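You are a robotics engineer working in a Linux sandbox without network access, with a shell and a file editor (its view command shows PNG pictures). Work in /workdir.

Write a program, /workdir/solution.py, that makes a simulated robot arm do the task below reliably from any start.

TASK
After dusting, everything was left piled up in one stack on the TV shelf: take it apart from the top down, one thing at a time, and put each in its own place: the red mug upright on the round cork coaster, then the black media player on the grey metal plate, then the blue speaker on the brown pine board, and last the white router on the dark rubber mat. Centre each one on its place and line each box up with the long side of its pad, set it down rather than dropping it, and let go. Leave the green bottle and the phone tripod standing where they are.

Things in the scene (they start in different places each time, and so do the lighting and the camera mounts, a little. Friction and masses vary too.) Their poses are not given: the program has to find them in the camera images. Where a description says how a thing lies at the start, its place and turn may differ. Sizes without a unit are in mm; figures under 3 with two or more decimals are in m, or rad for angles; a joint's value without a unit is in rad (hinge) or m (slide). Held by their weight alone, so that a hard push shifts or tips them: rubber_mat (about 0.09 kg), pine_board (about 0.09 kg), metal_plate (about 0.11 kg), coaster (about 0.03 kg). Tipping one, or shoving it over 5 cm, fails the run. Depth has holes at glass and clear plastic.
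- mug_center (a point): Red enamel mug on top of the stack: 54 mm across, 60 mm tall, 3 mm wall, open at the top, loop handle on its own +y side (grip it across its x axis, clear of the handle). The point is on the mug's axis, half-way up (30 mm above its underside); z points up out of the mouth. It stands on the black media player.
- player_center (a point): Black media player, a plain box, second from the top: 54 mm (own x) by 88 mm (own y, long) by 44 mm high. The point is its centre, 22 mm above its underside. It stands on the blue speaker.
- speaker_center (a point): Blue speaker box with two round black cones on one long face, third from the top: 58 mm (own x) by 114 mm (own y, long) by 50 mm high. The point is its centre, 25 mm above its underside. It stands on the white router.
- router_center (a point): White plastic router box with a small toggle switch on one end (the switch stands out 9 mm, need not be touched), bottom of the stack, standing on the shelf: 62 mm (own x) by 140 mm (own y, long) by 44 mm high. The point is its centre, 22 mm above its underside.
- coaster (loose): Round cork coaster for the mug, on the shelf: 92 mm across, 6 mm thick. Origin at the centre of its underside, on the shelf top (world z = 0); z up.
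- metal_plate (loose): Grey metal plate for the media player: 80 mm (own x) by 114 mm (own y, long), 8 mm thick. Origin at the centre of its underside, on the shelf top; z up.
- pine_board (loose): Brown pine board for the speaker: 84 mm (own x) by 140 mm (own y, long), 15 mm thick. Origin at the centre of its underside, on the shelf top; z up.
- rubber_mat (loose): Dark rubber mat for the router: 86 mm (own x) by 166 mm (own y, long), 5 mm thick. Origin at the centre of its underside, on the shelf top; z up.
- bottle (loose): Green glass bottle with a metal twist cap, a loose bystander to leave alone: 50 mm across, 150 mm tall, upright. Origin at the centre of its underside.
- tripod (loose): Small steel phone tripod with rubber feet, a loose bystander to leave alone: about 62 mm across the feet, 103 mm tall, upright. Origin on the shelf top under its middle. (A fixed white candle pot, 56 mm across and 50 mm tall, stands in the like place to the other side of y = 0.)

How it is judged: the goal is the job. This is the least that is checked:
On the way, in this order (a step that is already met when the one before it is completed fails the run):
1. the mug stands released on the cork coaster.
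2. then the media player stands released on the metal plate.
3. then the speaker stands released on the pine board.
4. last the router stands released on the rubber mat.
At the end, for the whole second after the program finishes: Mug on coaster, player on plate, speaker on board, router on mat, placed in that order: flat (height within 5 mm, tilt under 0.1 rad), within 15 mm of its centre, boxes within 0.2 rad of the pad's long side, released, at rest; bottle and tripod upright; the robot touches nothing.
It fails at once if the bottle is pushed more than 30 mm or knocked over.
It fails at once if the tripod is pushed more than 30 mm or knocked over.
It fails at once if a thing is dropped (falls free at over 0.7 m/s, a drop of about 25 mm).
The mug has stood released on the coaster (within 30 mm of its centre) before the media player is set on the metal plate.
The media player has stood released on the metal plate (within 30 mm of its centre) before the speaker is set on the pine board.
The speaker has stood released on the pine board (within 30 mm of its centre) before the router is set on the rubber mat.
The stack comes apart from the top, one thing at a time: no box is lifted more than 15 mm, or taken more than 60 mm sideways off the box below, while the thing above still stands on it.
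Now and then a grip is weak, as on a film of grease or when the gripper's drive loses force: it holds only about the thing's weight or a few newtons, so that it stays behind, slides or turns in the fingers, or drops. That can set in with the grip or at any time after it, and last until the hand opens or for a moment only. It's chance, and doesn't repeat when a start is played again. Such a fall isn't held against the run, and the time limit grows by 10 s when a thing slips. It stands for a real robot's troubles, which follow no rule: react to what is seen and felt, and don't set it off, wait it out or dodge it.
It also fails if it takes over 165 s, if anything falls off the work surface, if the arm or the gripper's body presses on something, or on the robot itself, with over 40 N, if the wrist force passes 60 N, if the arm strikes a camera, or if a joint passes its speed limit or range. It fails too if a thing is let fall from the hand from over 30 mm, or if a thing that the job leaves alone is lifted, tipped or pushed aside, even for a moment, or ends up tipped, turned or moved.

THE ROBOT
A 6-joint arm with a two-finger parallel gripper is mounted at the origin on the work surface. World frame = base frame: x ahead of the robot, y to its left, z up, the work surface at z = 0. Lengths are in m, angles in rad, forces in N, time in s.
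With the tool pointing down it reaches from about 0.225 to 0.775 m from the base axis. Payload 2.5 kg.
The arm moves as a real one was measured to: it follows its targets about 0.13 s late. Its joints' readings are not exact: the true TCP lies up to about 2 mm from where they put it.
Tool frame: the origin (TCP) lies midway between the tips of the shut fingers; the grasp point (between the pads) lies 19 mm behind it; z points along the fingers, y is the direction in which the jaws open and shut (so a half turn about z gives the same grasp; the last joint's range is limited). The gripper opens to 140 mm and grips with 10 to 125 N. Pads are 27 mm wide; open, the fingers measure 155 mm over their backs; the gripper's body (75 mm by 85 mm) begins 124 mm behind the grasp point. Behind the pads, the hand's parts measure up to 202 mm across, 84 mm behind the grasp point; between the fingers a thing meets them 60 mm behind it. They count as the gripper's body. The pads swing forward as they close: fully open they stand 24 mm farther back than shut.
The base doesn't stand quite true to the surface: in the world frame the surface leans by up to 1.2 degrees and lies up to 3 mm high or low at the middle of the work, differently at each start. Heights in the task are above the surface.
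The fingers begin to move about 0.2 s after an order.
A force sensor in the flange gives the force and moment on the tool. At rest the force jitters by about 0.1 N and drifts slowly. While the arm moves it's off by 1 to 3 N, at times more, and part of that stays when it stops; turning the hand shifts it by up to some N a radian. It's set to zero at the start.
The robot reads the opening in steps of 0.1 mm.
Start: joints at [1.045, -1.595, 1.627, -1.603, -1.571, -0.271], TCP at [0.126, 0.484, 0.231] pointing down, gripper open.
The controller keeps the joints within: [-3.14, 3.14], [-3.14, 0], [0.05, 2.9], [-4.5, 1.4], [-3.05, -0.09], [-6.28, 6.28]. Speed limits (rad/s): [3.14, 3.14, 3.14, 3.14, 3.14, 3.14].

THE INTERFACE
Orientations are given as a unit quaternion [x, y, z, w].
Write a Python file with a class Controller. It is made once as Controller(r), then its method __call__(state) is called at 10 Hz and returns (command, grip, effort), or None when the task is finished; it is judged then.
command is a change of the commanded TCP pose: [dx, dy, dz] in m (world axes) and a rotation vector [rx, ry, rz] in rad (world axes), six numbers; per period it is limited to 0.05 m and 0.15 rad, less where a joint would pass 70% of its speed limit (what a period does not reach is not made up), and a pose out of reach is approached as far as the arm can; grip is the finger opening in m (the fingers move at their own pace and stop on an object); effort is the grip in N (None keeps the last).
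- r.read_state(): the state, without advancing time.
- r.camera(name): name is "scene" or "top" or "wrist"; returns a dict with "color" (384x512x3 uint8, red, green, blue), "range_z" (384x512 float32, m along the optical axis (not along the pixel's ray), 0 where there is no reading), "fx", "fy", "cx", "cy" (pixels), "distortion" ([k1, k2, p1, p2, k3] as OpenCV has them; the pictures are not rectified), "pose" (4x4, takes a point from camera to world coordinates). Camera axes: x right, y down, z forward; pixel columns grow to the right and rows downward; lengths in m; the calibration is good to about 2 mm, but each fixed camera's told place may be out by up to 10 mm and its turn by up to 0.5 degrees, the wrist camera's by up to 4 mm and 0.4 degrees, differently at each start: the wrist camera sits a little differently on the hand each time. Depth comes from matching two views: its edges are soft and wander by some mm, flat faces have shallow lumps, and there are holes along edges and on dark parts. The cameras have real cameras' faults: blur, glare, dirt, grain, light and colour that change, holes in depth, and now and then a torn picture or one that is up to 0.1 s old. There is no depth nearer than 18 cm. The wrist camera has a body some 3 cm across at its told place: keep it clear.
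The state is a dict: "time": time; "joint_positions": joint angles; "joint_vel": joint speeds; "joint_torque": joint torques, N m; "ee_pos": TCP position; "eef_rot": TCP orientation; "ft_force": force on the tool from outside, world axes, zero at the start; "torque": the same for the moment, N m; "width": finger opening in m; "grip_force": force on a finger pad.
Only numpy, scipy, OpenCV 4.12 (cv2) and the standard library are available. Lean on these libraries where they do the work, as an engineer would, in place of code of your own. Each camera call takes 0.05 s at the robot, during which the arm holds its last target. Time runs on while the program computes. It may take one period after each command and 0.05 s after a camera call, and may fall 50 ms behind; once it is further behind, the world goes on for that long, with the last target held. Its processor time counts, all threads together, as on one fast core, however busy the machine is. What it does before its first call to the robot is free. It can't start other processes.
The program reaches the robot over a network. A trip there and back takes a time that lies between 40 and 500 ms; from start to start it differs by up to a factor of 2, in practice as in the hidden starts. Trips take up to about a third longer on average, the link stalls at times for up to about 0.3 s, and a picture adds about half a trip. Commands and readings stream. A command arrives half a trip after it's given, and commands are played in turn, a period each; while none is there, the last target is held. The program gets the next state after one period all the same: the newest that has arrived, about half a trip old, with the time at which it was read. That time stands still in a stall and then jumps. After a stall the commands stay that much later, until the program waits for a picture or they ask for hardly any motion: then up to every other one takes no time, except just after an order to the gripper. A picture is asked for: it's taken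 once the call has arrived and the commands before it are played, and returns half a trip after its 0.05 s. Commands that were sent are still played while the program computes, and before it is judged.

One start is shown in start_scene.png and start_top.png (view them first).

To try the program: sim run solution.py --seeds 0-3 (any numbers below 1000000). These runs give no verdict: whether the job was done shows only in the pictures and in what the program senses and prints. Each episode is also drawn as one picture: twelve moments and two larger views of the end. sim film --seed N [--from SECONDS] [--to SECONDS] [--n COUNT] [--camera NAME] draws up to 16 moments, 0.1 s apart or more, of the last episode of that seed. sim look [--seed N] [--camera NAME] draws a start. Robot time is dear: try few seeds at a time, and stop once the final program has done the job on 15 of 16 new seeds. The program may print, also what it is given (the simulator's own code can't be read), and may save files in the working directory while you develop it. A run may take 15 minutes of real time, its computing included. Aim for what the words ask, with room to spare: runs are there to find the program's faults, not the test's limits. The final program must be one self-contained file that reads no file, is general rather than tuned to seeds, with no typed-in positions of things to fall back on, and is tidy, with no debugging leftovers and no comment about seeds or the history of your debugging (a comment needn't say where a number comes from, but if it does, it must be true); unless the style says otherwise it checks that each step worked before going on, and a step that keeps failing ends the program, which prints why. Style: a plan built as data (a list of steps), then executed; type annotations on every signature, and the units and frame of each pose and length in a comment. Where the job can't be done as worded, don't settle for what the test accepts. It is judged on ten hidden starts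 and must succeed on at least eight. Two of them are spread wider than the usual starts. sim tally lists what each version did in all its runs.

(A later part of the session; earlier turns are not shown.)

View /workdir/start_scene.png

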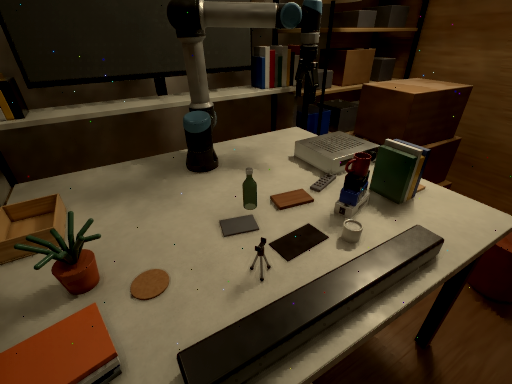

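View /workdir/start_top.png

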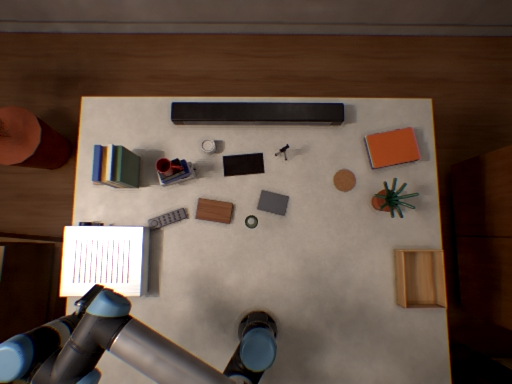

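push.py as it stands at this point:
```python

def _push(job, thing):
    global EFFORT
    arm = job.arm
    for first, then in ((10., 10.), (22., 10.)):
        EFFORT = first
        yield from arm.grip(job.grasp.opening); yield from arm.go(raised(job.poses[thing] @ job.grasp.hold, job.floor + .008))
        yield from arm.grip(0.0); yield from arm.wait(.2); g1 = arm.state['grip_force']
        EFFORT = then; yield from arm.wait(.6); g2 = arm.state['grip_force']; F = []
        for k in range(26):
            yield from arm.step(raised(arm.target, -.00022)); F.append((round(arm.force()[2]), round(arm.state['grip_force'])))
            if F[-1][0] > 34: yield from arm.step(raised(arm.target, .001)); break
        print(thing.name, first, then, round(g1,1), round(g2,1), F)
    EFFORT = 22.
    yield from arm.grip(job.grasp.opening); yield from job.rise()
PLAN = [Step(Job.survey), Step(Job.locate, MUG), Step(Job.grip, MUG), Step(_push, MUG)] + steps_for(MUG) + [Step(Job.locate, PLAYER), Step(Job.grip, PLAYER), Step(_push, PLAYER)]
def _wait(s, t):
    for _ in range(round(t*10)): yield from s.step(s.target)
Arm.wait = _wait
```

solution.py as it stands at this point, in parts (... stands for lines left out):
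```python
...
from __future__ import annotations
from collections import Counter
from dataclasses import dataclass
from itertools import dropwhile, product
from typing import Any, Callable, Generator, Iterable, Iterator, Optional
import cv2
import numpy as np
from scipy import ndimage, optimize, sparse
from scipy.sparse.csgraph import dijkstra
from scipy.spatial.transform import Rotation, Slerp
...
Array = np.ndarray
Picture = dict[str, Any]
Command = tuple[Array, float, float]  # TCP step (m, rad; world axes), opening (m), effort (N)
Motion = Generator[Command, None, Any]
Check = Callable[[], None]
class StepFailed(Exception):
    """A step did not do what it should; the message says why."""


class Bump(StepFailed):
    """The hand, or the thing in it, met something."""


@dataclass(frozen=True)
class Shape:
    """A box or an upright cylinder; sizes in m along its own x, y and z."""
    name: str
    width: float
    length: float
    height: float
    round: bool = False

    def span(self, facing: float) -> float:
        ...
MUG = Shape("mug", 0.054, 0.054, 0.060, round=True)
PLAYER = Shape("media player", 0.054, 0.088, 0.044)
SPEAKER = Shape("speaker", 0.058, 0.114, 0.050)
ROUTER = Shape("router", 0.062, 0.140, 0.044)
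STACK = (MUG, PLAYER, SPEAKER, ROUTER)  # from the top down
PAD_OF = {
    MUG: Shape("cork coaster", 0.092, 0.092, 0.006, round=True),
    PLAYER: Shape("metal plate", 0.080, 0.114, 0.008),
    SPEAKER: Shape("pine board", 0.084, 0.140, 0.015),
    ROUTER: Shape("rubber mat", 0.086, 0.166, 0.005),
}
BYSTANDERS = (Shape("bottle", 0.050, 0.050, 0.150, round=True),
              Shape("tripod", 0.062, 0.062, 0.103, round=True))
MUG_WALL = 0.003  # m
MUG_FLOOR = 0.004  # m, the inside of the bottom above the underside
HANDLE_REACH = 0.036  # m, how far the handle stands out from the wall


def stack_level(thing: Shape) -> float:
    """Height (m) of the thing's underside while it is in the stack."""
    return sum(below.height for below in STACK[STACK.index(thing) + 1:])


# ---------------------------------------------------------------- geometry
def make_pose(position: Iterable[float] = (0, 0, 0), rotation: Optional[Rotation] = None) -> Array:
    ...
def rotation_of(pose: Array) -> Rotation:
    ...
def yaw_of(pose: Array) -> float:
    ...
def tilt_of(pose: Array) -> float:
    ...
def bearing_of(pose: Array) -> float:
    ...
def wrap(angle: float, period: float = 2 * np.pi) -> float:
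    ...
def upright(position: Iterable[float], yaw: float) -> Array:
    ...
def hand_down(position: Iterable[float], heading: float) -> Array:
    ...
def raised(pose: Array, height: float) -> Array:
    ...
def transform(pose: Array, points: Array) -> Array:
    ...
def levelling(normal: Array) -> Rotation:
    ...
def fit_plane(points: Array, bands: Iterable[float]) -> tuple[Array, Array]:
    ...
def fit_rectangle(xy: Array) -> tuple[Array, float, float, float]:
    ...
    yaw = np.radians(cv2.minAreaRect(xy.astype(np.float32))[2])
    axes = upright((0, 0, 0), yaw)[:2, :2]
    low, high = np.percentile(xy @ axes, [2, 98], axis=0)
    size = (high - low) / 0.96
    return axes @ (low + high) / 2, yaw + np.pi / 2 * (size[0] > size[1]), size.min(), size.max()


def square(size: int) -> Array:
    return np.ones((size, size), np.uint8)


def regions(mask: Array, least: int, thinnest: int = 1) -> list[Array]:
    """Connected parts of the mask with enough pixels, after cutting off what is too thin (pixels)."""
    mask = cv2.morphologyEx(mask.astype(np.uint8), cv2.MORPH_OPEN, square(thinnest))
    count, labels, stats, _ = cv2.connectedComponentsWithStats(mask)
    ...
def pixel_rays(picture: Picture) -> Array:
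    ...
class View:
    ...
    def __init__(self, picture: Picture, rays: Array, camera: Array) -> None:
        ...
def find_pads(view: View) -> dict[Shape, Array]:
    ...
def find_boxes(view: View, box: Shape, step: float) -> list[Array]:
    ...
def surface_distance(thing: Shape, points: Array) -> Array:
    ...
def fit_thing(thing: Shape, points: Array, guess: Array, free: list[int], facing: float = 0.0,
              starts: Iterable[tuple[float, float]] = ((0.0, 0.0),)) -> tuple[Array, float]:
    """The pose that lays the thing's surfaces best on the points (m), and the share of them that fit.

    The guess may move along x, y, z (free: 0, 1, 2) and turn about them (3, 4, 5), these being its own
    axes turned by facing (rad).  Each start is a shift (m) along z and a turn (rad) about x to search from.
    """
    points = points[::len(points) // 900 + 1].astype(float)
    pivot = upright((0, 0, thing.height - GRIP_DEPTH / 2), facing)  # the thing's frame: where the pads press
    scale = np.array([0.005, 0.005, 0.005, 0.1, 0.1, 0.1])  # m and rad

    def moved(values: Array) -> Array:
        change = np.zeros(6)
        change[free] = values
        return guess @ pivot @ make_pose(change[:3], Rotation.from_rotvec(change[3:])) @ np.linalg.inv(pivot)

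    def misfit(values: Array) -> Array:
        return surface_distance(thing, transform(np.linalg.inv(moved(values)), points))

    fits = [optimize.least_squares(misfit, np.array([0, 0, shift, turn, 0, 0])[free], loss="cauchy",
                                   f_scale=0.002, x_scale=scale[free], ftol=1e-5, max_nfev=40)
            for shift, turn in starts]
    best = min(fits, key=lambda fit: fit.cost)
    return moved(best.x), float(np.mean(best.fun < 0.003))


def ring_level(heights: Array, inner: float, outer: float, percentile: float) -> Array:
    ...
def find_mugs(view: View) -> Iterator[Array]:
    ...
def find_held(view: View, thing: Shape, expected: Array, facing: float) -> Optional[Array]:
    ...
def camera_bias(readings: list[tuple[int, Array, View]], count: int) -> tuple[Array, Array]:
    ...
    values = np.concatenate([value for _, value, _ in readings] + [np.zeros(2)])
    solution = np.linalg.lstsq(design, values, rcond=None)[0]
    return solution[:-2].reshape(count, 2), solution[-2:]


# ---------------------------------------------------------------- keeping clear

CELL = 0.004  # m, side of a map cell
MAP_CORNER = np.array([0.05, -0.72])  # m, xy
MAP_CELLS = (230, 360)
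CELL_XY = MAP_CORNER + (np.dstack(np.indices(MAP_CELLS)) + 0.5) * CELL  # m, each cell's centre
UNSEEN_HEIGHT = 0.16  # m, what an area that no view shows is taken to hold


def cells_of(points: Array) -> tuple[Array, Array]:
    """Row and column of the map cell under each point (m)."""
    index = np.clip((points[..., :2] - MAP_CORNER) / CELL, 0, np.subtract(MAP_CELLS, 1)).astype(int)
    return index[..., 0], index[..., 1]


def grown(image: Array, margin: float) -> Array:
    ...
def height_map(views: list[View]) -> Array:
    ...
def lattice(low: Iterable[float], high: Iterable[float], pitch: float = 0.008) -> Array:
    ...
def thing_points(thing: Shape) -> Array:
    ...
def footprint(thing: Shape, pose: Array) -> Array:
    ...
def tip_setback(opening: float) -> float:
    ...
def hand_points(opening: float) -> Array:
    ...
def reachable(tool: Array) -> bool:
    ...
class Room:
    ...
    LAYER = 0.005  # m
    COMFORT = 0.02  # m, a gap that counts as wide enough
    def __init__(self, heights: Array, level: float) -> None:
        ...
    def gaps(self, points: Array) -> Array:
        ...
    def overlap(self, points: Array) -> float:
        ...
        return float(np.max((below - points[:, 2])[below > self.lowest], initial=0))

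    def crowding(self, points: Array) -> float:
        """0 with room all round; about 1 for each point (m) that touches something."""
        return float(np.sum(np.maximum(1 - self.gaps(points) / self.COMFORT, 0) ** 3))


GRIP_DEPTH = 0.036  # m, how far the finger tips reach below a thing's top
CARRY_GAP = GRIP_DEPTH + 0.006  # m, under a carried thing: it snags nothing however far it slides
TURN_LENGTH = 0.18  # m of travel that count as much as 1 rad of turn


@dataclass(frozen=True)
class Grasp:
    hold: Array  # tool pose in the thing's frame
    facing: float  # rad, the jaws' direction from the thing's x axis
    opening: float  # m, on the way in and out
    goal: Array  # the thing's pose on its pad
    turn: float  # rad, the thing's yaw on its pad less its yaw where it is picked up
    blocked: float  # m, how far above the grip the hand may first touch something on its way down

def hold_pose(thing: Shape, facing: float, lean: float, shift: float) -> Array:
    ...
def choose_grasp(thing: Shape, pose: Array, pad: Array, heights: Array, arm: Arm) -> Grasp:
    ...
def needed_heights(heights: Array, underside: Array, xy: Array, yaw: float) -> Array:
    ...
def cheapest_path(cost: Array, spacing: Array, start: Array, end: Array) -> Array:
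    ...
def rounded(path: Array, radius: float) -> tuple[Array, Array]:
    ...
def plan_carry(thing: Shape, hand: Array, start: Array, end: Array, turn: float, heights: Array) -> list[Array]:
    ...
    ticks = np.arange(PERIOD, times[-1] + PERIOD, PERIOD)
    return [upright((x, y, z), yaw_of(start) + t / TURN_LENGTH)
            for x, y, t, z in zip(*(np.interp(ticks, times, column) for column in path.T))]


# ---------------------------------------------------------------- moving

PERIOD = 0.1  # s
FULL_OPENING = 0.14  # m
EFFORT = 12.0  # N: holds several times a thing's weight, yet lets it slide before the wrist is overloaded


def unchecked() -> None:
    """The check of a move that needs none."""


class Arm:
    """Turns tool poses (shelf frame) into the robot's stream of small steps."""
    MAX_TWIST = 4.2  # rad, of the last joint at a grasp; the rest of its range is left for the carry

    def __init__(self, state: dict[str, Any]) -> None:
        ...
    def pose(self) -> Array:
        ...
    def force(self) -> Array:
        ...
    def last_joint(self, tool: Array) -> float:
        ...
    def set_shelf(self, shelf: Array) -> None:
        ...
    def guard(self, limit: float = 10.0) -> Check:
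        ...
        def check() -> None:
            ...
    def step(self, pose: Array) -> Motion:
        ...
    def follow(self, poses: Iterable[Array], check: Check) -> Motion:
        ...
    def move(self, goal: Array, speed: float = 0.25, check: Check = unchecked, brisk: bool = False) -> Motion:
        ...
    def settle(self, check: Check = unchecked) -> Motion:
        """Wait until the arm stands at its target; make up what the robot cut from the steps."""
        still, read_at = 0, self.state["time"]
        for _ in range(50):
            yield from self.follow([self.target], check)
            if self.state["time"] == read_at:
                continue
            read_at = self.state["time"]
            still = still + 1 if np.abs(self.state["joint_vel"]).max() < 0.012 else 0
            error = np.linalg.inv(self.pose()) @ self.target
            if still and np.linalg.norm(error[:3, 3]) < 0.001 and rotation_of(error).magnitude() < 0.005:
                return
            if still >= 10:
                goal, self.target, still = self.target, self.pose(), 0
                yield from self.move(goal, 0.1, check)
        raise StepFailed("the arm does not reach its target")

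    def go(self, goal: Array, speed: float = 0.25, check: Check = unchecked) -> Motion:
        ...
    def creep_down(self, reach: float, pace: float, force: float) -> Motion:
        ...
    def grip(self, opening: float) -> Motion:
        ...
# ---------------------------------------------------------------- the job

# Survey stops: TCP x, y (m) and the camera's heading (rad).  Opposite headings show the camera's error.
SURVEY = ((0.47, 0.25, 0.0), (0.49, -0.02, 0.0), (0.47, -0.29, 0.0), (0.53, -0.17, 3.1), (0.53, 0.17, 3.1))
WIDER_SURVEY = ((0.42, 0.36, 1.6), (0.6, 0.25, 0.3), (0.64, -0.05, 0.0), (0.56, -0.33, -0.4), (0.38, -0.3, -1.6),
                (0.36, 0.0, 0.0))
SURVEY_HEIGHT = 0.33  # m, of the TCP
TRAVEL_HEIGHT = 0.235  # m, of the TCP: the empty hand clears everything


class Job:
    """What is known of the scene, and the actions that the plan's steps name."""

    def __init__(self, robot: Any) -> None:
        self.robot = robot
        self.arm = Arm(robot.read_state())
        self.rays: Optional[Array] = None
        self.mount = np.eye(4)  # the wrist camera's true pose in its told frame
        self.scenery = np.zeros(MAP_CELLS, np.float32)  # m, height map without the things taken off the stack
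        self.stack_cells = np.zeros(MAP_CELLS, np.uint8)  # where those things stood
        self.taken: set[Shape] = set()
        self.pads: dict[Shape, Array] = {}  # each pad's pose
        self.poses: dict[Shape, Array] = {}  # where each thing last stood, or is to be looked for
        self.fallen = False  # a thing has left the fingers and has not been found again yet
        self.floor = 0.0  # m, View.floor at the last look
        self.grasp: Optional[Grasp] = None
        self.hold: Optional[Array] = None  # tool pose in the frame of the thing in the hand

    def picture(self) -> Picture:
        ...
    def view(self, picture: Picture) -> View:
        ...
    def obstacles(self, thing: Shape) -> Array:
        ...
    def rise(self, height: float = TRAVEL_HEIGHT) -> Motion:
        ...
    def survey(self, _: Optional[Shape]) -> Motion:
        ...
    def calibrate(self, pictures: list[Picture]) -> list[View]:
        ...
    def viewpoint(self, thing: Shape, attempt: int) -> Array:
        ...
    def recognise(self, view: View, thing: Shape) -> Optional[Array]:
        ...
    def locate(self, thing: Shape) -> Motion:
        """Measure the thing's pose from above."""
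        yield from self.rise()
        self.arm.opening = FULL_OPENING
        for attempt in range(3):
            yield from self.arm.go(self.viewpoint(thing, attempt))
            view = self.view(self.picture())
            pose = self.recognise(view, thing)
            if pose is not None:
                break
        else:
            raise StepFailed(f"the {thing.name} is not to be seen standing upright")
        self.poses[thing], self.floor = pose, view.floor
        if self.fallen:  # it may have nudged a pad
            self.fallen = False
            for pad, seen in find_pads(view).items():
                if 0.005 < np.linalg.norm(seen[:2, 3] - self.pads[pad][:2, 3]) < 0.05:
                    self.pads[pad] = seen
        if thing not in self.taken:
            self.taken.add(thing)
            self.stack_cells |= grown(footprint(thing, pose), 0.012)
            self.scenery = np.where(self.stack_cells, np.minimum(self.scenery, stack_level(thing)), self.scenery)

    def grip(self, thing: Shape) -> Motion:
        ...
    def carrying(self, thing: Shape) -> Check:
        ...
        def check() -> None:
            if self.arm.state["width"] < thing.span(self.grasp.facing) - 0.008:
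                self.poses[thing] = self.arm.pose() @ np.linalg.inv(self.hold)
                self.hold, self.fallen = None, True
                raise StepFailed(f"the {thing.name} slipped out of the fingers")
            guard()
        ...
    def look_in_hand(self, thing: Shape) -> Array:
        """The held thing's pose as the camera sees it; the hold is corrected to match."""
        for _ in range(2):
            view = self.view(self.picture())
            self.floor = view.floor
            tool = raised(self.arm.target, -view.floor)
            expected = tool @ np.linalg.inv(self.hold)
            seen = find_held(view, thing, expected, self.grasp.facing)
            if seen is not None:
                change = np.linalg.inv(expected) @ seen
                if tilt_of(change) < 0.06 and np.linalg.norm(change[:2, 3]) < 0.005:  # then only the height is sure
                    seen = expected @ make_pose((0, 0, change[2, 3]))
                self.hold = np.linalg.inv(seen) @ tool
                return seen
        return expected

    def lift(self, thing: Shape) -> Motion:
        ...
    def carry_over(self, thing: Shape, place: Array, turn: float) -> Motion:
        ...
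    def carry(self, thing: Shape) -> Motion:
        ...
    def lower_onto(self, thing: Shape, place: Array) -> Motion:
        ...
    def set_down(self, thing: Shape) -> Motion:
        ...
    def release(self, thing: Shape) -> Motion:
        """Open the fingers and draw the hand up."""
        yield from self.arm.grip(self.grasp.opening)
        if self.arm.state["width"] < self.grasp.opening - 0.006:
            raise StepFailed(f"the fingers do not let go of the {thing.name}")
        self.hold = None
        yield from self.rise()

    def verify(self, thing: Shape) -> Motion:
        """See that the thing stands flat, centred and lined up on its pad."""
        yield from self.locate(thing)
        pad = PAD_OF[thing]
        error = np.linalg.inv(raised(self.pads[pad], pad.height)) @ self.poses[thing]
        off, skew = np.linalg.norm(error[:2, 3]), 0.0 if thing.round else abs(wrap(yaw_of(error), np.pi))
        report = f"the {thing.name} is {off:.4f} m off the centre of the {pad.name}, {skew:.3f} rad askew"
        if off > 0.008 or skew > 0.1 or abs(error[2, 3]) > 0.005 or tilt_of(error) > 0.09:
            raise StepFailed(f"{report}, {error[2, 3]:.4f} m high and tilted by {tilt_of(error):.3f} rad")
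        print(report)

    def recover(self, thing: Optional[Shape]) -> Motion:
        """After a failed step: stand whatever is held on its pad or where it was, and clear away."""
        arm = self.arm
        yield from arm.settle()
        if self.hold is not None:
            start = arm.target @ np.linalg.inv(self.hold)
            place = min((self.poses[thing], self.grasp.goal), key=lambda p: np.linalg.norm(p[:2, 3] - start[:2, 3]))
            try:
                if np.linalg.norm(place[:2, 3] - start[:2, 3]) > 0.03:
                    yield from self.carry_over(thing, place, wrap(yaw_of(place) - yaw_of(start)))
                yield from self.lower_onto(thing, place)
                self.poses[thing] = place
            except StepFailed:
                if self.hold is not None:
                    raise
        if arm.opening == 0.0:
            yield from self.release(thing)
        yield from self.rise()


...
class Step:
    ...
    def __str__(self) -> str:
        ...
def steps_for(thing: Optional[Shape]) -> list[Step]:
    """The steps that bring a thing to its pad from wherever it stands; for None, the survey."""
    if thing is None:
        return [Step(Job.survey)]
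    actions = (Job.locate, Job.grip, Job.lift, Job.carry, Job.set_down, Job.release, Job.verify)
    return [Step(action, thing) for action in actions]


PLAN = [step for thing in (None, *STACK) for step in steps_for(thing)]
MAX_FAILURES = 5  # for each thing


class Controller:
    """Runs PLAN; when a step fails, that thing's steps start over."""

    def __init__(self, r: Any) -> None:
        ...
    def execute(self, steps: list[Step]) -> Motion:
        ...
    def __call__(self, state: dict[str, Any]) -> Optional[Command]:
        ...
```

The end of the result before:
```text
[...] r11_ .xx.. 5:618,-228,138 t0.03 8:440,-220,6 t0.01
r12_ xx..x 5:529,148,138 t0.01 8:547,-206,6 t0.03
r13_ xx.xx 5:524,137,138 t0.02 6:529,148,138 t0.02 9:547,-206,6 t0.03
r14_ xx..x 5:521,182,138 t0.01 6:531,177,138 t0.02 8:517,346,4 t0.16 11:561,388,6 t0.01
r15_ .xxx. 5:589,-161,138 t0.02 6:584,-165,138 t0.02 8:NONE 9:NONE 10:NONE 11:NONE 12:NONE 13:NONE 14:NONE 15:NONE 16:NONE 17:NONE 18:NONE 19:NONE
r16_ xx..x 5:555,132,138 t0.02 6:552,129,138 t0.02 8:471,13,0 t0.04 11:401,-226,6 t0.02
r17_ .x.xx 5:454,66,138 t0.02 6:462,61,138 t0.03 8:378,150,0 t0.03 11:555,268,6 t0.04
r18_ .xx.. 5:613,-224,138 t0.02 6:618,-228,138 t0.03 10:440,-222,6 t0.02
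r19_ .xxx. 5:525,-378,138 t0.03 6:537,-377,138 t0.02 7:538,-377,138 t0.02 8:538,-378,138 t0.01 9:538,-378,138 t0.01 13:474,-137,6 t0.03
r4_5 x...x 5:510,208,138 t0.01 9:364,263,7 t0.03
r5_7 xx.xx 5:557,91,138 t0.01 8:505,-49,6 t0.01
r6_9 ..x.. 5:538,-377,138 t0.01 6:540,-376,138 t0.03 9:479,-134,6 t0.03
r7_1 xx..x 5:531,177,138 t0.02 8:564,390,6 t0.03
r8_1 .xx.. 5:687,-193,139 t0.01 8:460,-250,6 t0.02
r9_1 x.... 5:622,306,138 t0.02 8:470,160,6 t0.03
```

```bash
cd /workdir; python3 - <<'E'
s=open('solution.py').read()
def rep(a,b,n=1):
    global s
    assert s.count(a)==n,(a,s.count(a))
    s=s.replace(a,b)
def take(a,b):
    global s
    i=s.index(a); j=s.index(b,i); t=s[i:j]; s=s[:i]+s[j:]; return t
# gather the shared constants at the top
mapc=take('CELL = 0.004','\n\ndef cells_of')
grip=take('GRIP_DEPTH = 0.036','\n\n@dataclass(frozen=True)\nclass Grasp')
move=take('PERIOD = 0.1','\n\ndef unchecked')
rep('''how far the handle stands out from the wall
''','''how far the handle stands out from the wall

'''+move+grip+'\n'+mapc)
cells=take('def cells_of','def grown')
rep('def square(size: int) -> Array:\n',cells+'def square(size: int) -> Array:\n    """A square kernel, size pixels across."""\n')
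import re
s=re.sub(r'\n{4,}','\n\n\n',s)
s=re.sub(r'(# -{20,} [a-z ]+)\n\n\n',r'\1\n\n',s)
rep("for _ in range(50):","for _ in range(60):"); rep("if still >= 10:","if still >= 14:")
rep("np.linalg.norm(change[:2, 3]) < 0.005","np.linalg.norm(change[:2, 3]) < 0.004")
rep('''        self.fallen = False  # a thing has left the fingers and has not been found again yet
''','''        self.fallen: set[Shape] = set()  # things that have slipped out of the fingers
''')
rep('''        if self.fallen:  # it may have nudged a pad
            self.fallen = False
''','''        if thing in self.fallen and not self.on_pad(thing):  # it may have nudged a pad where it fell
''')
rep('''                self.hold, self.fallen = None, True
''','''                self.hold = None
                self.fallen.add(thing)
''')
i=s.index('    def verify'); j=s.index('    def recover')
s=s[:i]+'''    def placing_error(self, thing: Shape) -> tuple[float, float, float, float]:
        """How far the thing is from standing right on its pad: sideways, in height (m), yaw and tilt (rad)."""
        pad = PAD_OF[thing]
        error = np.linalg.inv(raised(self.pads[pad], pad.height)) @ self.poses[thing]
        skew = 0.0 if thing.round else abs(wrap(yaw_of(error), np.pi))
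        return float(np.linalg.norm(error[:2, 3])), abs(error[2, 3]), skew, tilt_of(error)

    def on_pad(self, thing: Shape) -> bool:
        return bool(np.all(np.less(self.placing_error(thing), PLACING_LIMITS)))

    def verify(self, thing: Shape) -> Motion:
        """See that the thing stands flat, centred and lined up on its pad."""
        yield from self.locate(thing)
        off, high, skew, tilt = self.placing_error(thing)
        report = (f"{thing.name} on {PAD_OF[thing].name}: {off:.4f} m off centre, {high:.4f} m off in height, "
                  f"{skew:.3f} rad askew, tilted {tilt:.3f} rad")
        if not self.on_pad(thing):
            raise StepFailed(report)
        print(report)

    def recheck(self, thing: Shape) -> Motion:
        """Look at a placed thing again if one that came after it has fallen and may have struck it."""
        if self.fallen.intersection(STACK[STACK.index(thing) + 1:]) and self.arm.state["time"] < LAST_RECHECK:
            yield from self.verify(thing)

'''+s[j:]
rep('''the empty hand clears everything
''','''the empty hand clears everything
PLACING_LIMITS = (0.008, 0.005, 0.1, 0.09)  # m sideways, m in height, rad of yaw, rad of tilt
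LAST_RECHECK = 145.0  # s; later there is no time left to put anything right
''')
rep('''PLAN = [step for thing in (None, *STACK) for step in steps_for(thing)]
''','''PLAN = [
    Step(Job.survey),
    *steps_for(MUG),
    *steps_for(PLAYER),
    *steps_for(SPEAKER),
    *steps_for(ROUTER),
    Step(Job.recheck, MUG),
    Step(Job.recheck, PLAYER),
    Step(Job.recheck, SPEAKER),
]
''')
open('solution.py','w').write(s)
E
awk 'length>120{print FILENAME": "FNR}' solution.py; python3 -m pyflakes solution.py; sed -n 1,100p solution.py; sed -n '/^def unchecked/,$p' solution.py
```

```text
solution.py: 844
"""Take the stack on the TV shelf apart and put each thing on its own pad.

The wrist camera surveys the shelf; then, for each thing from the top down, the arm
locates it, grips it, carries it low and around the other things, sets it down by
touch and looks at the result.  PLAN, near the end, lists the steps.

Units are m, rad, N and s.  A pose is a 4x4 matrix.  Frames:
  world  the robot's base frame;
  shelf  the world frame levelled so that the shelf top is z = 0 (measured by the survey);
  tool   origin at the TCP, z along the fingers, y across the jaws, the camera on the +x side;
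  thing  origin at the centre of its underside, z up, y along its long side (mug: to the handle).
Poses and points are in the shelf frame unless a comment says otherwise.
"""
from __future__ import annotations

from collections import Counter
from dataclasses import dataclass
from itertools import dropwhile, product
from typing import Any, Callable, Generator, Iterable, Iterator, Optional

import cv2
import numpy as np
from scipy import ndimage, optimize, sparse
from scipy.sparse.csgraph import dijkstra
from scipy.spatial.transform import Rotation, Slerp

cv2.setNumThreads(1)

Array = np.ndarray
Picture = dict[str, Any]
Command = tuple[Array, float, float]  # TCP step (m, rad; world axes), opening (m), effort (N)
Motion = Generator[Command, None, Any]
Check = Callable[[], None]


class StepFailed(Exception):
    """A step did not do what it should; the message says why."""


class Bump(StepFailed):
    """The hand, or the thing in it, met something."""


@dataclass(frozen=True)
class Shape:
    """A box or an upright cylinder; sizes in m along its own x, y and z."""
    name: str
    width: float
    length: float
    height: float
    round: bool = False

    def span(self, facing: float) -> float:
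        """Its size (m) along the direction facing (rad) from its x axis."""
        if self.round:
            return self.width
        return self.width * abs(np.cos(facing)) + self.length * abs(np.sin(facing))


MUG = Shape("mug", 0.054, 0.054, 0.060, round=True)
PLAYER = Shape("media player", 0.054, 0.088, 0.044)
SPEAKER = Shape("speaker", 0.058, 0.114, 0.050)
ROUTER = Shape("router", 0.062, 0.140, 0.044)
STACK = (MUG, PLAYER, SPEAKER, ROUTER)  # from the top down
PAD_OF = {
    MUG: Shape("cork coaster", 0.092, 0.092, 0.006, round=True),
    PLAYER: Shape("metal plate", 0.080, 0.114, 0.008),
    SPEAKER: Shape("pine board", 0.084, 0.140, 0.015),
    ROUTER: Shape("rubber mat", 0.086, 0.166, 0.005),
}
BYSTANDERS = (Shape("bottle", 0.050, 0.050, 0.150, round=True),
              Shape("tripod", 0.062, 0.062, 0.103, round=True))
MUG_WALL = 0.003  # m
MUG_FLOOR = 0.004  # m, the inside of the bottom above the underside
HANDLE_REACH = 0.036  # m, how far the handle stands out from the wall

PERIOD = 0.1  # s
FULL_OPENING = 0.14  # m
EFFORT = 12.0  # N: holds several times a thing's weight, yet lets it slide before the wrist is overloaded
GRIP_DEPTH = 0.036  # m, how far the finger tips reach below a thing's top
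CARRY_GAP = GRIP_DEPTH + 0.006  # m, under a carried thing: it snags nothing however far it slides
TURN_LENGTH = 0.18  # m of travel that count as much as 1 rad of turn

CELL = 0.004  # m, side of a map cell
MAP_CORNER = np.array([0.05, -0.72])  # m, xy
MAP_CELLS = (230, 360)
CELL_XY = MAP_CORNER + (np.dstack(np.indices(MAP_CELLS)) + 0.5) * CELL  # m, each cell's centre
UNSEEN_HEIGHT = 0.16  # m, what an area that no view shows is taken to hold


def stack_level(thing: Shape) -> float:
    """Height (m) of the thing's underside while it is in the stack."""
    return sum(below.height for below in STACK[STACK.index(thing) + 1:])


# ---------------------------------------------------------------- geometry

def make_pose(position: Iterable[float] = (0, 0, 0), rotation: Optional[Rotation] = None) -> Array:
    """Pose from a position (m) and a rotation, both in the parent frame."""
    pose = np.eye(4)
def unchecked() -> None:
    """The check of a move that needs none."""


class Arm:
    """Turns tool poses (shelf frame) into the robot's stream of small steps."""
    MAX_TWIST = 4.2  # rad, of the last joint at a grasp; the rest of its range is left for the carry

    def __init__(self, state: dict[str, Any]) -> None:
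        self.state = state
        self.shelf = np.eye(4)  # the shelf frame's pose in the world frame
        self.opening = FULL_OPENING  # m, as last ordered
        self.target = self.pose()  # the tool pose last ordered

    def pose(self) -> Array:
        """The tool pose last read."""
        world = make_pose(self.state["ee_pos"], Rotation.from_quat(self.state["eef_rot"]))
        return np.linalg.inv(self.shelf) @ world

    def force(self) -> Array:
        """Force on the tool (N, world axes)."""
        return np.asarray(self.state["ft_force"], float)

    def last_joint(self, tool: Array) -> float:
        """About where the last joint (rad) will stand after the shortest turn to a tool pose."""
        now = self.pose()
        return (self.state["joint_positions"][5] - wrap(yaw_of(tool) - yaw_of(now))
                + bearing_of(tool) - bearing_of(now))

    def set_shelf(self, shelf: Array) -> None:
        """Work from now on in the frame that has this pose in the world frame."""
        self.target = np.linalg.inv(shelf) @ self.shelf @ self.target
        self.shelf = shelf

    def guard(self, limit: float = 10.0) -> Check:
        """A check that raises Bump once the force has changed by limit (N) from what it is now."""
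        rest = self.force()

        def check() -> None:
            change = np.linalg.norm(self.force() - rest)
            if change > limit:
                raise Bump(f"the hand met something with {change:.0f} N")
        return check

    def step(self, pose: Array) -> Motion:
        """Order a nearby tool pose and let one period pass."""
        old, new = self.shelf @ self.target, self.shelf @ pose
        turn = (rotation_of(new) * rotation_of(old).inv()).as_rotvec()
        self.target = pose
        yield np.concatenate([new[:3, 3] - old[:3, 3], turn]), self.opening, EFFORT

    def follow(self, poses: Iterable[Array], check: Check) -> Motion:
        """Order one tool pose each period; on a bump, take back the steps not yet made."""
        for pose in poses:
            yield from self.step(pose)
            try:
                check()
            except Bump:
                yield from self.move(raised(self.pose(), 0.001), 0.3, brisk=True)
                raise

    def move(self, goal: Array, speed: float = 0.25, check: Check = unchecked, brisk: bool = False) -> Motion:
        """Go straight to a tool pose at a mean speed (m/s), easing in and out."""
        start = self.target
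        rotations = Slerp([0, 1], Rotation.concatenate([rotation_of(start), rotation_of(goal)]))
        shift = goal[:3, 3] - start[:3, 3]
        distance = np.linalg.norm(shift)
        angle = (rotation_of(goal) * rotation_of(start).inv()).magnitude()
        swing = abs(bearing_of(goal) - bearing_of(start))
        seconds = max(distance / speed, angle / 0.9, (angle + swing) / 1.3, 0 if brisk else 2 * np.sqrt(distance))
        shares = (1 - np.cos(np.linspace(0, np.pi, int(seconds / PERIOD) + 2)[1:])) / 2
        yield from self.follow((make_pose(start[:3, 3] + s * shift, rotations(s)) for s in shares), check)

    def settle(self, check: Check = unchecked) -> Motion:
        """Wait until the arm stands at its target; make up what the robot cut from the steps."""
        still, read_at = 0, self.state["time"]
        for _ in range(60):
            yield from self.follow([self.target], check)
            if self.state["time"] == read_at:
                continue
            read_at = self.state["time"]
            still = still + 1 if np.abs(self.state["joint_vel"]).max() < 0.012 else 0
            error = np.linalg.inv(self.pose()) @ self.target
            if still and np.linalg.norm(error[:3, 3]) < 0.001 and rotation_of(error).magnitude() < 0.005:
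                return
            if still >= 14:
                goal, self.target, still = self.target, self.pose(), 0
                yield from self.move(goal, 0.1, check)
        raise StepFailed("the arm does not reach its target")

    def go(self, goal: Array, speed: float = 0.25, check: Check = unchecked) -> Motion:
        """Move to a tool pose at a mean speed (m/s) and come to rest there."""
        yield from self.move(goal, speed, check)
        yield from self.settle(check)

    def creep_down(self, reach: float, pace: float, force: float) -> Motion:
        """Go down by reach (m) at pace (m a period) unless a force (N) is met; returns whether it was."""
        rest, lowest = self.force()[2], self.target[2, 3] - reach
        for _ in range(int(3 * reach / pace) + 20):
            if self.force()[2] - rest > force:
                yield from self.step(raised(self.target, pace))
                return True
            left = self.target[2, 3] - lowest
            if left < 1e-6:
                break
            lead = self.pose()[2, 3] - self.target[2, 3]  # m; a contact's force grows with it, so it is kept small
            yield from self.step(raised(self.target, -np.clip(3 * pace - lead, 0, min(pace, left))))
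        return False

    def grip(self, opening: float) -> Motion:
        """Order an opening (m) and wait until the fingers have reached it or have stopped."""
        self.opening = opening
        start = last = self.state
        for _ in range(40):
            yield from self.step(self.target)
            now = self.state
            begun = abs(now["width"] - start["width"]) > 0.002 or now["time"] > start["time"] + 1.2
            stopped = now["time"] > last["time"] + PERIOD / 2 and abs(now["width"] - last["width"]) < 0.0003
            if abs(now["width"] - opening) < 0.002 or (begun and stopped):
                return
            last = now


# ---------------------------------------------------------------- the job

# Survey stops: TCP x, y (m) and the camera's heading (rad).  Opposite headings show the camera's error.
SURVEY = ((0.47, 0.25, 0.0), (0.49, -0.02, 0.0), (0.47, -0.29, 0.0), (0.53, -0.17, 3.1), (0.53, 0.17, 3.1))
WIDER_SURVEY = ((0.42, 0.36, 1.6), (0.6, 0.25, 0.3), (0.64, -0.05, 0.0), (0.56, -0.33, -0.4), (0.38, -0.3, -1.6),
                (0.36, 0.0, 0.0))
SURVEY_HEIGHT = 0.33  # m, of the TCP
TRAVEL_HEIGHT = 0.235  # m, of the TCP: the empty hand clears everything
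PLACING_LIMITS = (0.008, 0.005, 0.1, 0.09)  # m sideways, m in height, rad of yaw, rad of tilt
LAST_RECHECK = 145.0  # s; later there is no time left to put anything right


class Job:
    """What is known of the scene, and the actions that the plan's steps name."""

    def __init__(self, robot: Any) -> None:
        self.robot = robot
        self.arm = Arm(robot.read_state())
        self.rays: Optional[Array] = None
        self.mount = np.eye(4)  # the wrist camera's true pose in its told frame
        self.scenery = np.zeros(MAP_CELLS, np.float32)  # m, height map without the things taken off the stack
        self.stack_cells = np.zeros(MAP_CELLS, np.uint8)  # where those things stood
        self.taken: set[Shape] = set()
        self.pads: dict[Shape, Array] = {}  # each pad's pose
        self.poses: dict[Shape, Array] = {}  # where each thing last stood, or is to be looked for
        self.fallen: set[Shape] = set()  # things that have slipped out of the fingers
        self.floor = 0.0  # m, View.floor at the last look
        self.grasp: Optional[Grasp] = None
        self.hold: Optional[Array] = None  # tool pose in the frame of the thing in the hand

    def picture(self) -> Picture:
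        picture = self.robot.camera("wrist")
        if self.rays is None:
            self.rays = pixel_rays(picture)
        return picture

    def view(self, picture: Picture) -> View:
        return View(picture, self.rays, np.linalg.inv(self.arm.shelf) @ picture["pose"] @ self.mount)

    def obstacles(self, thing: Shape) -> Array:
        """Height map (m) of all but the thing."""
        heights = self.scenery
        for other in self.taken - {thing}:
            top = np.float32(self.poses[other][2, 3] + other.height)
            heights = np.maximum(heights, footprint(other, self.poses[other]) * top)
        return heights

    def rise(self, height: float = TRAVEL_HEIGHT) -> Motion:
        """Take the hand straight up until the TCP is at height (m)."""
        if self.arm.target[2, 3] < height - 0.001:
            yield from self.arm.move(raised(self.arm.target, height - self.arm.target[2, 3]))

    def survey(self, _: Optional[Shape]) -> Motion:
        """Find the shelf top, the camera's error, the pads, the stack and all that is in the way."""
        yield from self.rise(SURVEY_HEIGHT)
        pictures, mug, missing = [], None, set(PAD_OF.values())
        for count, (x, y, heading) in enumerate(SURVEY + WIDER_SURVEY):
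            if count >= len(SURVEY) and not missing and mug is not None:
                break
            yield from self.arm.go(hand_down((x, y, SURVEY_HEIGHT), heading))
            pictures.append(self.picture())
            view = self.view(pictures[-1])
            missing -= set(find_pads(view))
            if mug is None:
                mug = next((pose for pose in find_mugs(view) if abs(pose[2, 3] - stack_level(MUG)) < 0.012), None)
        if mug is None:
            missing.add(MUG)
        if missing:
            raise StepFailed("not found: " + ", ".join(sorted(shape.name for shape in missing)))
        self.poses = {thing: upright((*mug[:2, 3], stack_level(thing)), 0) for thing in STACK}
        yield from self.arm.go(self.viewpoint(MUG, 0))  # shows what the stack hid from the side
        views = self.calibrate(pictures + [self.picture()])
        sightings = [find_pads(view) for view in views]
        for pad in PAD_OF.values():
            poses = [found[pad] for found in sightings if pad in found]
            if not poses:
                raise StepFailed(f"the {pad.name} was lost from sight")
            yaw = np.angle(sum(np.exp(2j * yaw_of(pose)) for pose in poses)) / 2
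            self.pads[pad] = upright(np.median([pose[:3, 3] for pose in poses], axis=0), yaw)
        self.scenery = height_map(views)

    def calibrate(self, pictures: list[Picture]) -> list[View]:
        """Set the shelf frame and the camera's mount from the pictures; returns their views."""
        views = [self.view(picture) for picture in pictures]
        slope = camera_bias([(0, view.normal[:2], view) for view in views], 1)[0][0]
        tilt = levelling(np.array([*slope, 1.0])).inv()
        below = np.mean([raised(view.camera, view.floor)[:3, 3] - tilt.apply((0, 0, view.camera[2, 3]))
                         for view in views], axis=0)  # m, a point of the shelf top
        pads = list(PAD_OF.values())
        error = camera_bias([(pads.index(pad), pose[:2, 3], view)
                             for view in views for pad, pose in find_pads(view).items()], len(pads))[1]
        self.arm.set_shelf(self.arm.shelf @ make_pose(below, tilt) @ make_pose(below * (-1, -1, 0)))
        self.mount = self.mount @ make_pose((*-error, 0))
        return [self.view(picture) for picture in pictures]

    def viewpoint(self, thing: Shape, attempt: int) -> Array:
        """Tool pose that puts the camera over the thing: higher and turned at later attempts."""
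        x, y, z = self.poses[thing][:3, 3]
        height = max(z + thing.height + 0.08, TRAVEL_HEIGHT + 0.04 * attempt)
        heading = yaw_of(self.arm.target) + np.pi
        unwind = np.copysign(np.pi / 2, self.arm.last_joint(self.arm.target)) if attempt else 0.0
        for turn in (0, 0.8, -0.8, 1.6, -1.6, 2.4, -2.4):
            pose = hand_down((x, y, height), heading + unwind + turn) @ make_pose((-0.06, 0, 0))
            if reachable(pose) and abs(self.arm.last_joint(pose)) < 5.5:
                return pose
        raise StepFailed(f"the {thing.name} is out of reach")

    def recognise(self, view: View, thing: Shape) -> Optional[Array]:
        """The thing's pose in the view: near where it is looked for, and not inside something known."""
        last, known = self.poses[thing][:2, 3], self.obstacles(thing)
        # The finer step parts boxes that touch.
        poses = find_mugs(view) if thing is MUG else (p for step in (0.007, 0.003) for p in find_boxes(view, thing, step))
        for pose in poses:
            if thing in self.taken:
                fits = np.linalg.norm(pose[:2, 3] - last) < 0.25 and known[cells_of(pose[:3, 3])] < pose[2, 3] + 0.025
            else:
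                fits = np.linalg.norm(pose[:2, 3] - last) < 0.12 and pose[2, 3] < stack_level(thing) + 0.012
            if not fits:
                continue
            if tilt_of(pose) > (0.08 if thing is MUG else 0.03):  # more than the camera's noise
                return pose
            half = np.array([0, 0, thing.height / 2])
            return upright(transform(pose, half) - half, yaw_of(pose))
        return None

    def locate(self, thing: Shape) -> Motion:
        """Measure the thing's pose from above."""
        yield from self.rise()
        self.arm.opening = FULL_OPENING
        for attempt in range(3):
            yield from self.arm.go(self.viewpoint(thing, attempt))
            view = self.view(self.picture())
            pose = self.recognise(view, thing)
            if pose is not None:
                break
        else:
            raise StepFailed(f"the {thing.name} is not to be seen standing upright")
        self.poses[thing], self.floor = pose, view.floor
        if thing in self.fallen and not self.on_pad(thing):  # it may have nudged a pad where it fell
            for pad, seen in find_pads(view).items():
                if 0.005 < np.linalg.norm(seen[:2, 3] - self.pads[pad][:2, 3]) < 0.05:
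                    self.pads[pad] = seen
        if thing not in self.taken:
            self.taken.add(thing)
            self.stack_cells |= grown(footprint(thing, pose), 0.012)
            self.scenery = np.where(self.stack_cells, np.minimum(self.scenery, stack_level(thing)), self.scenery)

    def grip(self, thing: Shape) -> Motion:
        """Come down around the thing and close the fingers on it."""
        arm, pose = self.arm, self.poses[thing]
        self.grasp = choose_grasp(thing, pose, self.pads[PAD_OF[thing]], self.obstacles(thing), arm)
        at = raised(pose @ self.grasp.hold, self.floor)
        near = make_pose(0.05 * pose[:3, 2]) @ at
        arm.opening = self.grasp.opening
        yield from arm.go(raised(near, max(TRAVEL_HEIGHT - near[2, 3], 0.01)))
        yield from arm.grip(self.grasp.opening)
        guard = arm.guard(8.0)
        if self.grasp.blocked:
            slow = self.grasp.blocked + 0.005  # m
            yield from arm.go(raised(at, slow), 0.1, guard)
            if (yield from arm.creep_down(slow, 0.00045, 4.0)):
                raise Bump(f"there is no room for the hand beside the {thing.name}")
        else:
            yield from arm.move(near, 0.15, guard)
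        yield from arm.go(at, 0.06, guard)
        yield from arm.grip(0.0)
        if abs(arm.state["width"] - thing.span(self.grasp.facing)) > 0.006:
            raise StepFailed(f"the fingers stopped at {arm.state['width']:.3f} m, not on the {thing.name}")
        self.hold = self.grasp.hold

    def carrying(self, thing: Shape) -> Check:
        """A check that the thing is still between the fingers and meets nothing."""
        guard = self.arm.guard(12.0)

        def check() -> None:
            if self.arm.state["width"] < thing.span(self.grasp.facing) - 0.008:
                self.poses[thing] = self.arm.pose() @ np.linalg.inv(self.hold)
                self.hold = None
                self.fallen.add(thing)
                raise StepFailed(f"the {thing.name} slipped out of the fingers")
            guard()
        return check

    def look_in_hand(self, thing: Shape) -> Array:
        """The held thing's pose as the camera sees it; the hold is corrected to match."""
        for _ in range(2):
            view = self.view(self.picture())
            self.floor = view.floor
            tool = raised(self.arm.target, -view.floor)
            expected = tool @ np.linalg.inv(self.hold)
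            seen = find_held(view, thing, expected, self.grasp.facing)
            if seen is not None:
                change = np.linalg.inv(expected) @ seen
                if tilt_of(change) < 0.06 and np.linalg.norm(change[:2, 3]) < 0.004:  # then only the height is sure
                    seen = expected @ make_pose((0, 0, change[2, 3]))
                self.hold = np.linalg.inv(seen) @ tool
                return seen
        return expected

    def lift(self, thing: Shape) -> Motion:
        """Raise the thing off its support and see that it has come along."""
        arm, pose = self.arm, self.poses[thing]
        above = upright(pose[:3, 3] + (0, 0, CARRY_GAP), yaw_of(pose))
        check = self.carrying(thing)
        if tilt_of(pose) > 0.03:
            yield from arm.move(raised(arm.target, CARRY_GAP), 0.08, check)
        yield from arm.go(raised(above @ self.hold, self.floor), 0.08, check)
        change = np.linalg.inv(above) @ self.look_in_hand(thing)
        if np.linalg.norm(change[:3, 3]) > 0.006 or tilt_of(change) > 0.12:
            raise StepFailed(f"the {thing.name} slid in the fingers")
        if arm.state["grip_force"] < EFFORT / 2:
            raise StepFailed(f"the grip on the {thing.name} is weak")

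    def carry_over(self, thing: Shape, place: Array, turn: float) -> Motion:
        """Take the held thing to just above a pose, turning it by turn (rad) on the way."""
        arm = self.arm
        hand = transform(self.hold, hand_points(thing.span(self.grasp.facing)))
        path = plan_carry(thing, hand, arm.target @ np.linalg.inv(self.hold), raised(place, CARRY_GAP), turn,
                          self.obstacles(thing))
        check = self.carrying(thing)
        yield from arm.follow([pose @ self.hold for pose in path], check)
        yield from arm.settle(check)

    def carry(self, thing: Shape) -> Motion:
        """Take the thing to just above its pad."""
        yield from self.carry_over(thing, self.grasp.goal, self.grasp.turn)

    def lower_onto(self, thing: Shape, place: Array) -> Motion:
        """Lower the held thing to a pose below it until the support bears it."""
        arm = self.arm
        for _ in range(4):
            seen = self.look_in_hand(thing)
            gap = transform(np.linalg.inv(place) @ seen, thing_points(thing))[:, 2].min()  # m
            if gap < 0.001:
                return
            at = raised(place @ self.hold, self.floor)
            if tilt_of(np.linalg.inv(place) @ seen) > 0.06:
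                room = Room(self.obstacles(thing), place[2, 3])
                hand = transform(at, hand_points(self.grasp.opening))
                if room.gaps(hand).min() < 0.004 or hand[:, 2].min() < place[2, 3] or not reachable(at):
                    at = raised(arm.target, -gap)  # no room to level it: it settles when let go
            check = self.carrying(thing)
            try:
                if np.linalg.norm(at[:2, 3] - arm.target[:2, 3]) > 0.003:
                    yield from arm.move(raised(at, max(gap, 0.015)), 0.1, check)
                yield from arm.go(raised(at, 0.002), 0.05, check)
            except Bump:
                yield from arm.settle()
                continue
            if (yield from arm.creep_down(0.006, 0.0003, 3.0)):
                return
        raise StepFailed(f"the {thing.name} does not come to stand")

    def set_down(self, thing: Shape) -> Motion:
        """Stand the thing on its pad."""
        yield from self.lower_onto(thing, self.grasp.goal)
        self.poses[thing] = self.grasp.goal

    def release(self, thing: Shape) -> Motion:
        """Open the fingers and draw the hand up."""
        yield from self.arm.grip(self.grasp.opening)
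        if self.arm.state["width"] < self.grasp.opening - 0.006:
            raise StepFailed(f"the fingers do not let go of the {thing.name}")
        self.hold = None
        yield from self.rise()

    def placing_error(self, thing: Shape) -> tuple[float, float, float, float]:
        """How far the thing is from standing right on its pad: sideways, in height (m), yaw and tilt (rad)."""
        pad = PAD_OF[thing]
        error = np.linalg.inv(raised(self.pads[pad], pad.height)) @ self.poses[thing]
        skew = 0.0 if thing.round else abs(wrap(yaw_of(error), np.pi))
        return float(np.linalg.norm(error[:2, 3])), abs(error[2, 3]), skew, tilt_of(error)

    def on_pad(self, thing: Shape) -> bool:
        return bool(np.all(np.less(self.placing_error(thing), PLACING_LIMITS)))

    def verify(self, thing: Shape) -> Motion:
        """See that the thing stands flat, centred and lined up on its pad."""
        yield from self.locate(thing)
        off, high, skew, tilt = self.placing_error(thing)
        report = (f"{thing.name} on {PAD_OF[thing].name}: {off:.4f} m off centre, {high:.4f} m off in height, "
                  f"{skew:.3f} rad askew, tilted {tilt:.3f} rad")
        if not self.on_pad(thing):
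            raise StepFailed(report)
        print(report)

    def recheck(self, thing: Shape) -> Motion:
        """Look at a placed thing again if one that came after it has fallen and may have struck it."""
        if self.fallen.intersection(STACK[STACK.index(thing) + 1:]) and self.arm.state["time"] < LAST_RECHECK:
            yield from self.verify(thing)

    def recover(self, thing: Optional[Shape]) -> Motion:
        """After a failed step: stand whatever is held on its pad or where it was, and clear away."""
        arm = self.arm
        yield from arm.settle()
        if self.hold is not None:
            start = arm.target @ np.linalg.inv(self.hold)
            place = min((self.poses[thing], self.grasp.goal), key=lambda p: np.linalg.norm(p[:2, 3] - start[:2, 3]))
            try:
                if np.linalg.norm(place[:2, 3] - start[:2, 3]) > 0.03:
                    yield from self.carry_over(thing, place, wrap(yaw_of(place) - yaw_of(start)))
                yield from self.lower_onto(thing, place)
                self.poses[thing] = place
            except StepFailed:
                if self.hold is not None:
                    raise
        if arm.opening == 0.0:
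            yield from self.release(thing)
        yield from self.rise()


# ---------------------------------------------------------------- the plan

@dataclass(frozen=True)
class Step:
    action: Callable[[Job, Any], Motion]
    thing: Optional[Shape] = None

    def __str__(self) -> str:
        return self.action.__name__ + (f" ({self.thing.name})" if self.thing else "")


def steps_for(thing: Optional[Shape]) -> list[Step]:
    """The steps that bring a thing to its pad from wherever it stands; for None, the survey."""
    if thing is None:
        return [Step(Job.survey)]
    actions = (Job.locate, Job.grip, Job.lift, Job.carry, Job.set_down, Job.release, Job.verify)
    return [Step(action, thing) for action in actions]


PLAN = [
    Step(Job.survey),
    *steps_for(MUG),
    *steps_for(PLAYER),
    *steps_for(SPEAKER),
    *steps_for(ROUTER),
    Step(Job.recheck, MUG),
    Step(Job.recheck, PLAYER),
    Step(Job.recheck, SPEAKER),
]
MAX_FAILURES = 5  # for each thing


class Controller:
    """Runs PLAN; when a step fails, that thing's steps start over."""

    def __init__(self, r: Any) -> None:
        self.job = Job(r)
        self.run = self.execute(list(PLAN))

    def execute(self, steps: list[Step]) -> Motion:
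        failures: Counter[Optional[Shape]] = Counter()
        while steps:
            step = steps.pop(0)
            try:
                yield from step.action(self.job, step.thing)
                continue
            except StepFailed as failure:
                print(f"{self.job.arm.state['time']:.1f} s: {step} failed: {failure}")
            failures[step.thing] += 1
            try:
                yield from self.job.recover(step.thing)
            except StepFailed as failure:
                print(f"Stopped: could not recover from {step}: {failure}")
                return
            if failures[step.thing] >= MAX_FAILURES:
                print(f"Stopped: {step} keeps failing")
                return
            steps = steps_for(step.thing) + list(dropwhile(lambda later: later.thing is step.thing, steps))
        print("Done: everything stands in its place")

    def __call__(self, state: dict[str, Any]) -> Optional[Command]:
        self.job.arm.state = state
        return next(self.run, None)
```

```bash
cd /workdir; python3 - <<'E'
s=open('solution.py').read()
def rep(a,b,n=1):
    global s
    assert s.count(a)==n,(a,s.count(a))
    s=s.replace(a,b)
rep('''        # The finer step parts boxes that touch.
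        poses = find_mugs(view) if thing is MUG else (p for step in (0.007, 0.003) for p in find_boxes(view, thing, step))
        for pose in poses:
''','''        steps = (0.007, 0.003)  # m; the finer one parts boxes that touch
        for pose in find_mugs(view) if thing is MUG else (p for s in steps for p in find_boxes(view, thing, s)):
''')
rep("limit: float = 10.0","limit: float")
rep("if gap < 0.001:","if gap < 0.0015:")
rep('''        if arm.opening == 0.0:
''','''        if arm.opening == 0.0 and arm.state["width"] > 0.001:  # something is still between the fingers
''')
rep("key=lambda fit: fit.cost",'key=attrgetter("cost")')
rep("from typing import","from operator import attrgetter\nfrom typing import")
rep('''            place = min((self.poses[thing], self.grasp.goal), key=lambda p: np.linalg.norm(p[:2, 3] - start[:2, 3]))
            try:
                if np.linalg.norm(place[:2, 3] - start[:2, 3]) > 0.03:
''','''            places = (self.poses[thing], self.grasp.goal)
            distances = [np.linalg.norm(place[:2, 3] - start[:2, 3]) for place in places]  # m
            place = places[np.argmin(distances)]
            try:
                if min(distances) > 0.03:
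''')
rep('''            except StepFailed:
                if self.hold is not None:
''','''            except StepFailed:
                if self.hold is not None:  # if it has slipped out, the next try finds it
''')
rep('''        """Set the shelf frame and the camera's mount from the pictures; returns their views."""''','''        """Set the shelf frame and the camera's mount from the pictures; returns their corrected views."""''')
rep('''        """The held thing's pose as the camera sees it; the hold is corrected to match."""''','''        """The held thing's pose as the camera sees it (as expected, if it cannot); corrects the hold."""''')
open('solution.py','w').write(s)
E
awk 'length>120{print FILENAME": "FNR}' solution.py; grep -n "lambda" solution.py; sim run solution.py --seeds 100-103
```

```text
1103:            steps = steps_for(step.thing) + list(dropwhile(lambda later: later.thing is step.thing, steps))
seed 100: ran (71.16 s, 1.02 s of it while the program computed)
  peaks (forces smoothed over 0.04 s; joint_speed as a share of its limit): {'wrist_N': 8.73, 'joint_speed': 0.41}
  printed:
    mug on cork coaster: 0.0036 m off centre, 0.0001 m off in height, 0.000 rad askew, tilted 0.000 rad
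    media player on metal plate: 0.0014 m off centre, 0.0003 m off in height, 0.008 rad askew, tilted 0.000 rad
    speaker on pine board: 0.0012 m off centre, 0.0002 m off in height, 0.001 rad askew, tilted 0.000 rad
    router on rubber mat: 0.0023 m off centre, 0.0001 m off in height, 0.018 rad askew, tilted 0.000 rad
    Done: everything stands in its place
seed 101: ran (70.33 s, 0.86 s of it while the program computed)
  peaks (forces smoothed over 0.04 s; joint_speed as a share of its limit): {'wrist_N': 12.47, 'joint_speed': 0.4}
  printed:
    mug on cork coaster: 0.0015 m off centre, 0.0002 m off in height, 0.000 rad askew, tilted 0.000 rad
    media player on metal plate: 0.0010 m off centre, 0.0003 m off in height, 0.016 rad askew, tilted 0.000 rad
    speaker on pine board: 0.0017 m off centre, 0.0003 m off in height, 0.038 rad askew, tilted 0.000 rad
    router on rubber mat: 0.0007 m off centre, 0.0002 m off in height, 0.001 rad askew, tilted 0.000 rad
    Done: everything stands in its place
seed 102: ran (79.66 s, 1.05 s of it while the program computed)
  peaks (forces smoothed over 0.04 s; joint_speed as a share of its limit): {'wrist_N': 8.65, 'joint_speed': 0.46}
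  printed:
    mug on cork coaster: 0.0007 m off centre, 0.0001 m off in height, 0.000 rad askew, tilted 0.000 rad
    media player on metal plate: 0.0014 m off centre, 0.0002 m off in height, 0.015 rad askew, tilted 0.000 rad
    speaker on pine board: 0.0003 m off centre, 0.0000 m off in height, 0.010 rad askew, tilted 0.000 rad
    router on rubber mat: 0.0014 m off centre, 0.0000 m off in height, 0.003 rad askew, tilted 0.000 rad
    Done: everything stands in its place
seed 103: ran (75.84 s, 0.88 s of it while the program computed)
  peaks (forces smoothed over 0.04 s; joint_speed as a share of its limit): {'wrist_N': 8.83, 'joint_speed': 0.48}
  printed:
    mug on cork coaster: 0.0005 m off centre, 0.0001 m off in height, 0.000 rad askew, tilted 0.000 rad
    media player on metal plate: 0.0016 m off centre, 0.0001 m off in height, 0.011 rad askew, tilted 0.000 rad
    speaker on pine board: 0.0002 m off centre, 0.0000 m off in height, 0.007 rad askew, tilted 0.000 rad
    router on rubber mat: 0.0011 m off centre, 0.0000 m off in height, 0.003 rad askew, tilted 0.000 rad
    Done: everything stands in its place
seed 100 drawn, picture: /workdir/pics/film_30_100.png
seed 101 drawn, picture: /workdir/pics/film_30_101.png
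seed 102 drawn, picture: /workdir/pics/film_30_102.png
seed 103 drawn, picture: /workdir/pics/film_30_103.png
4 run
```

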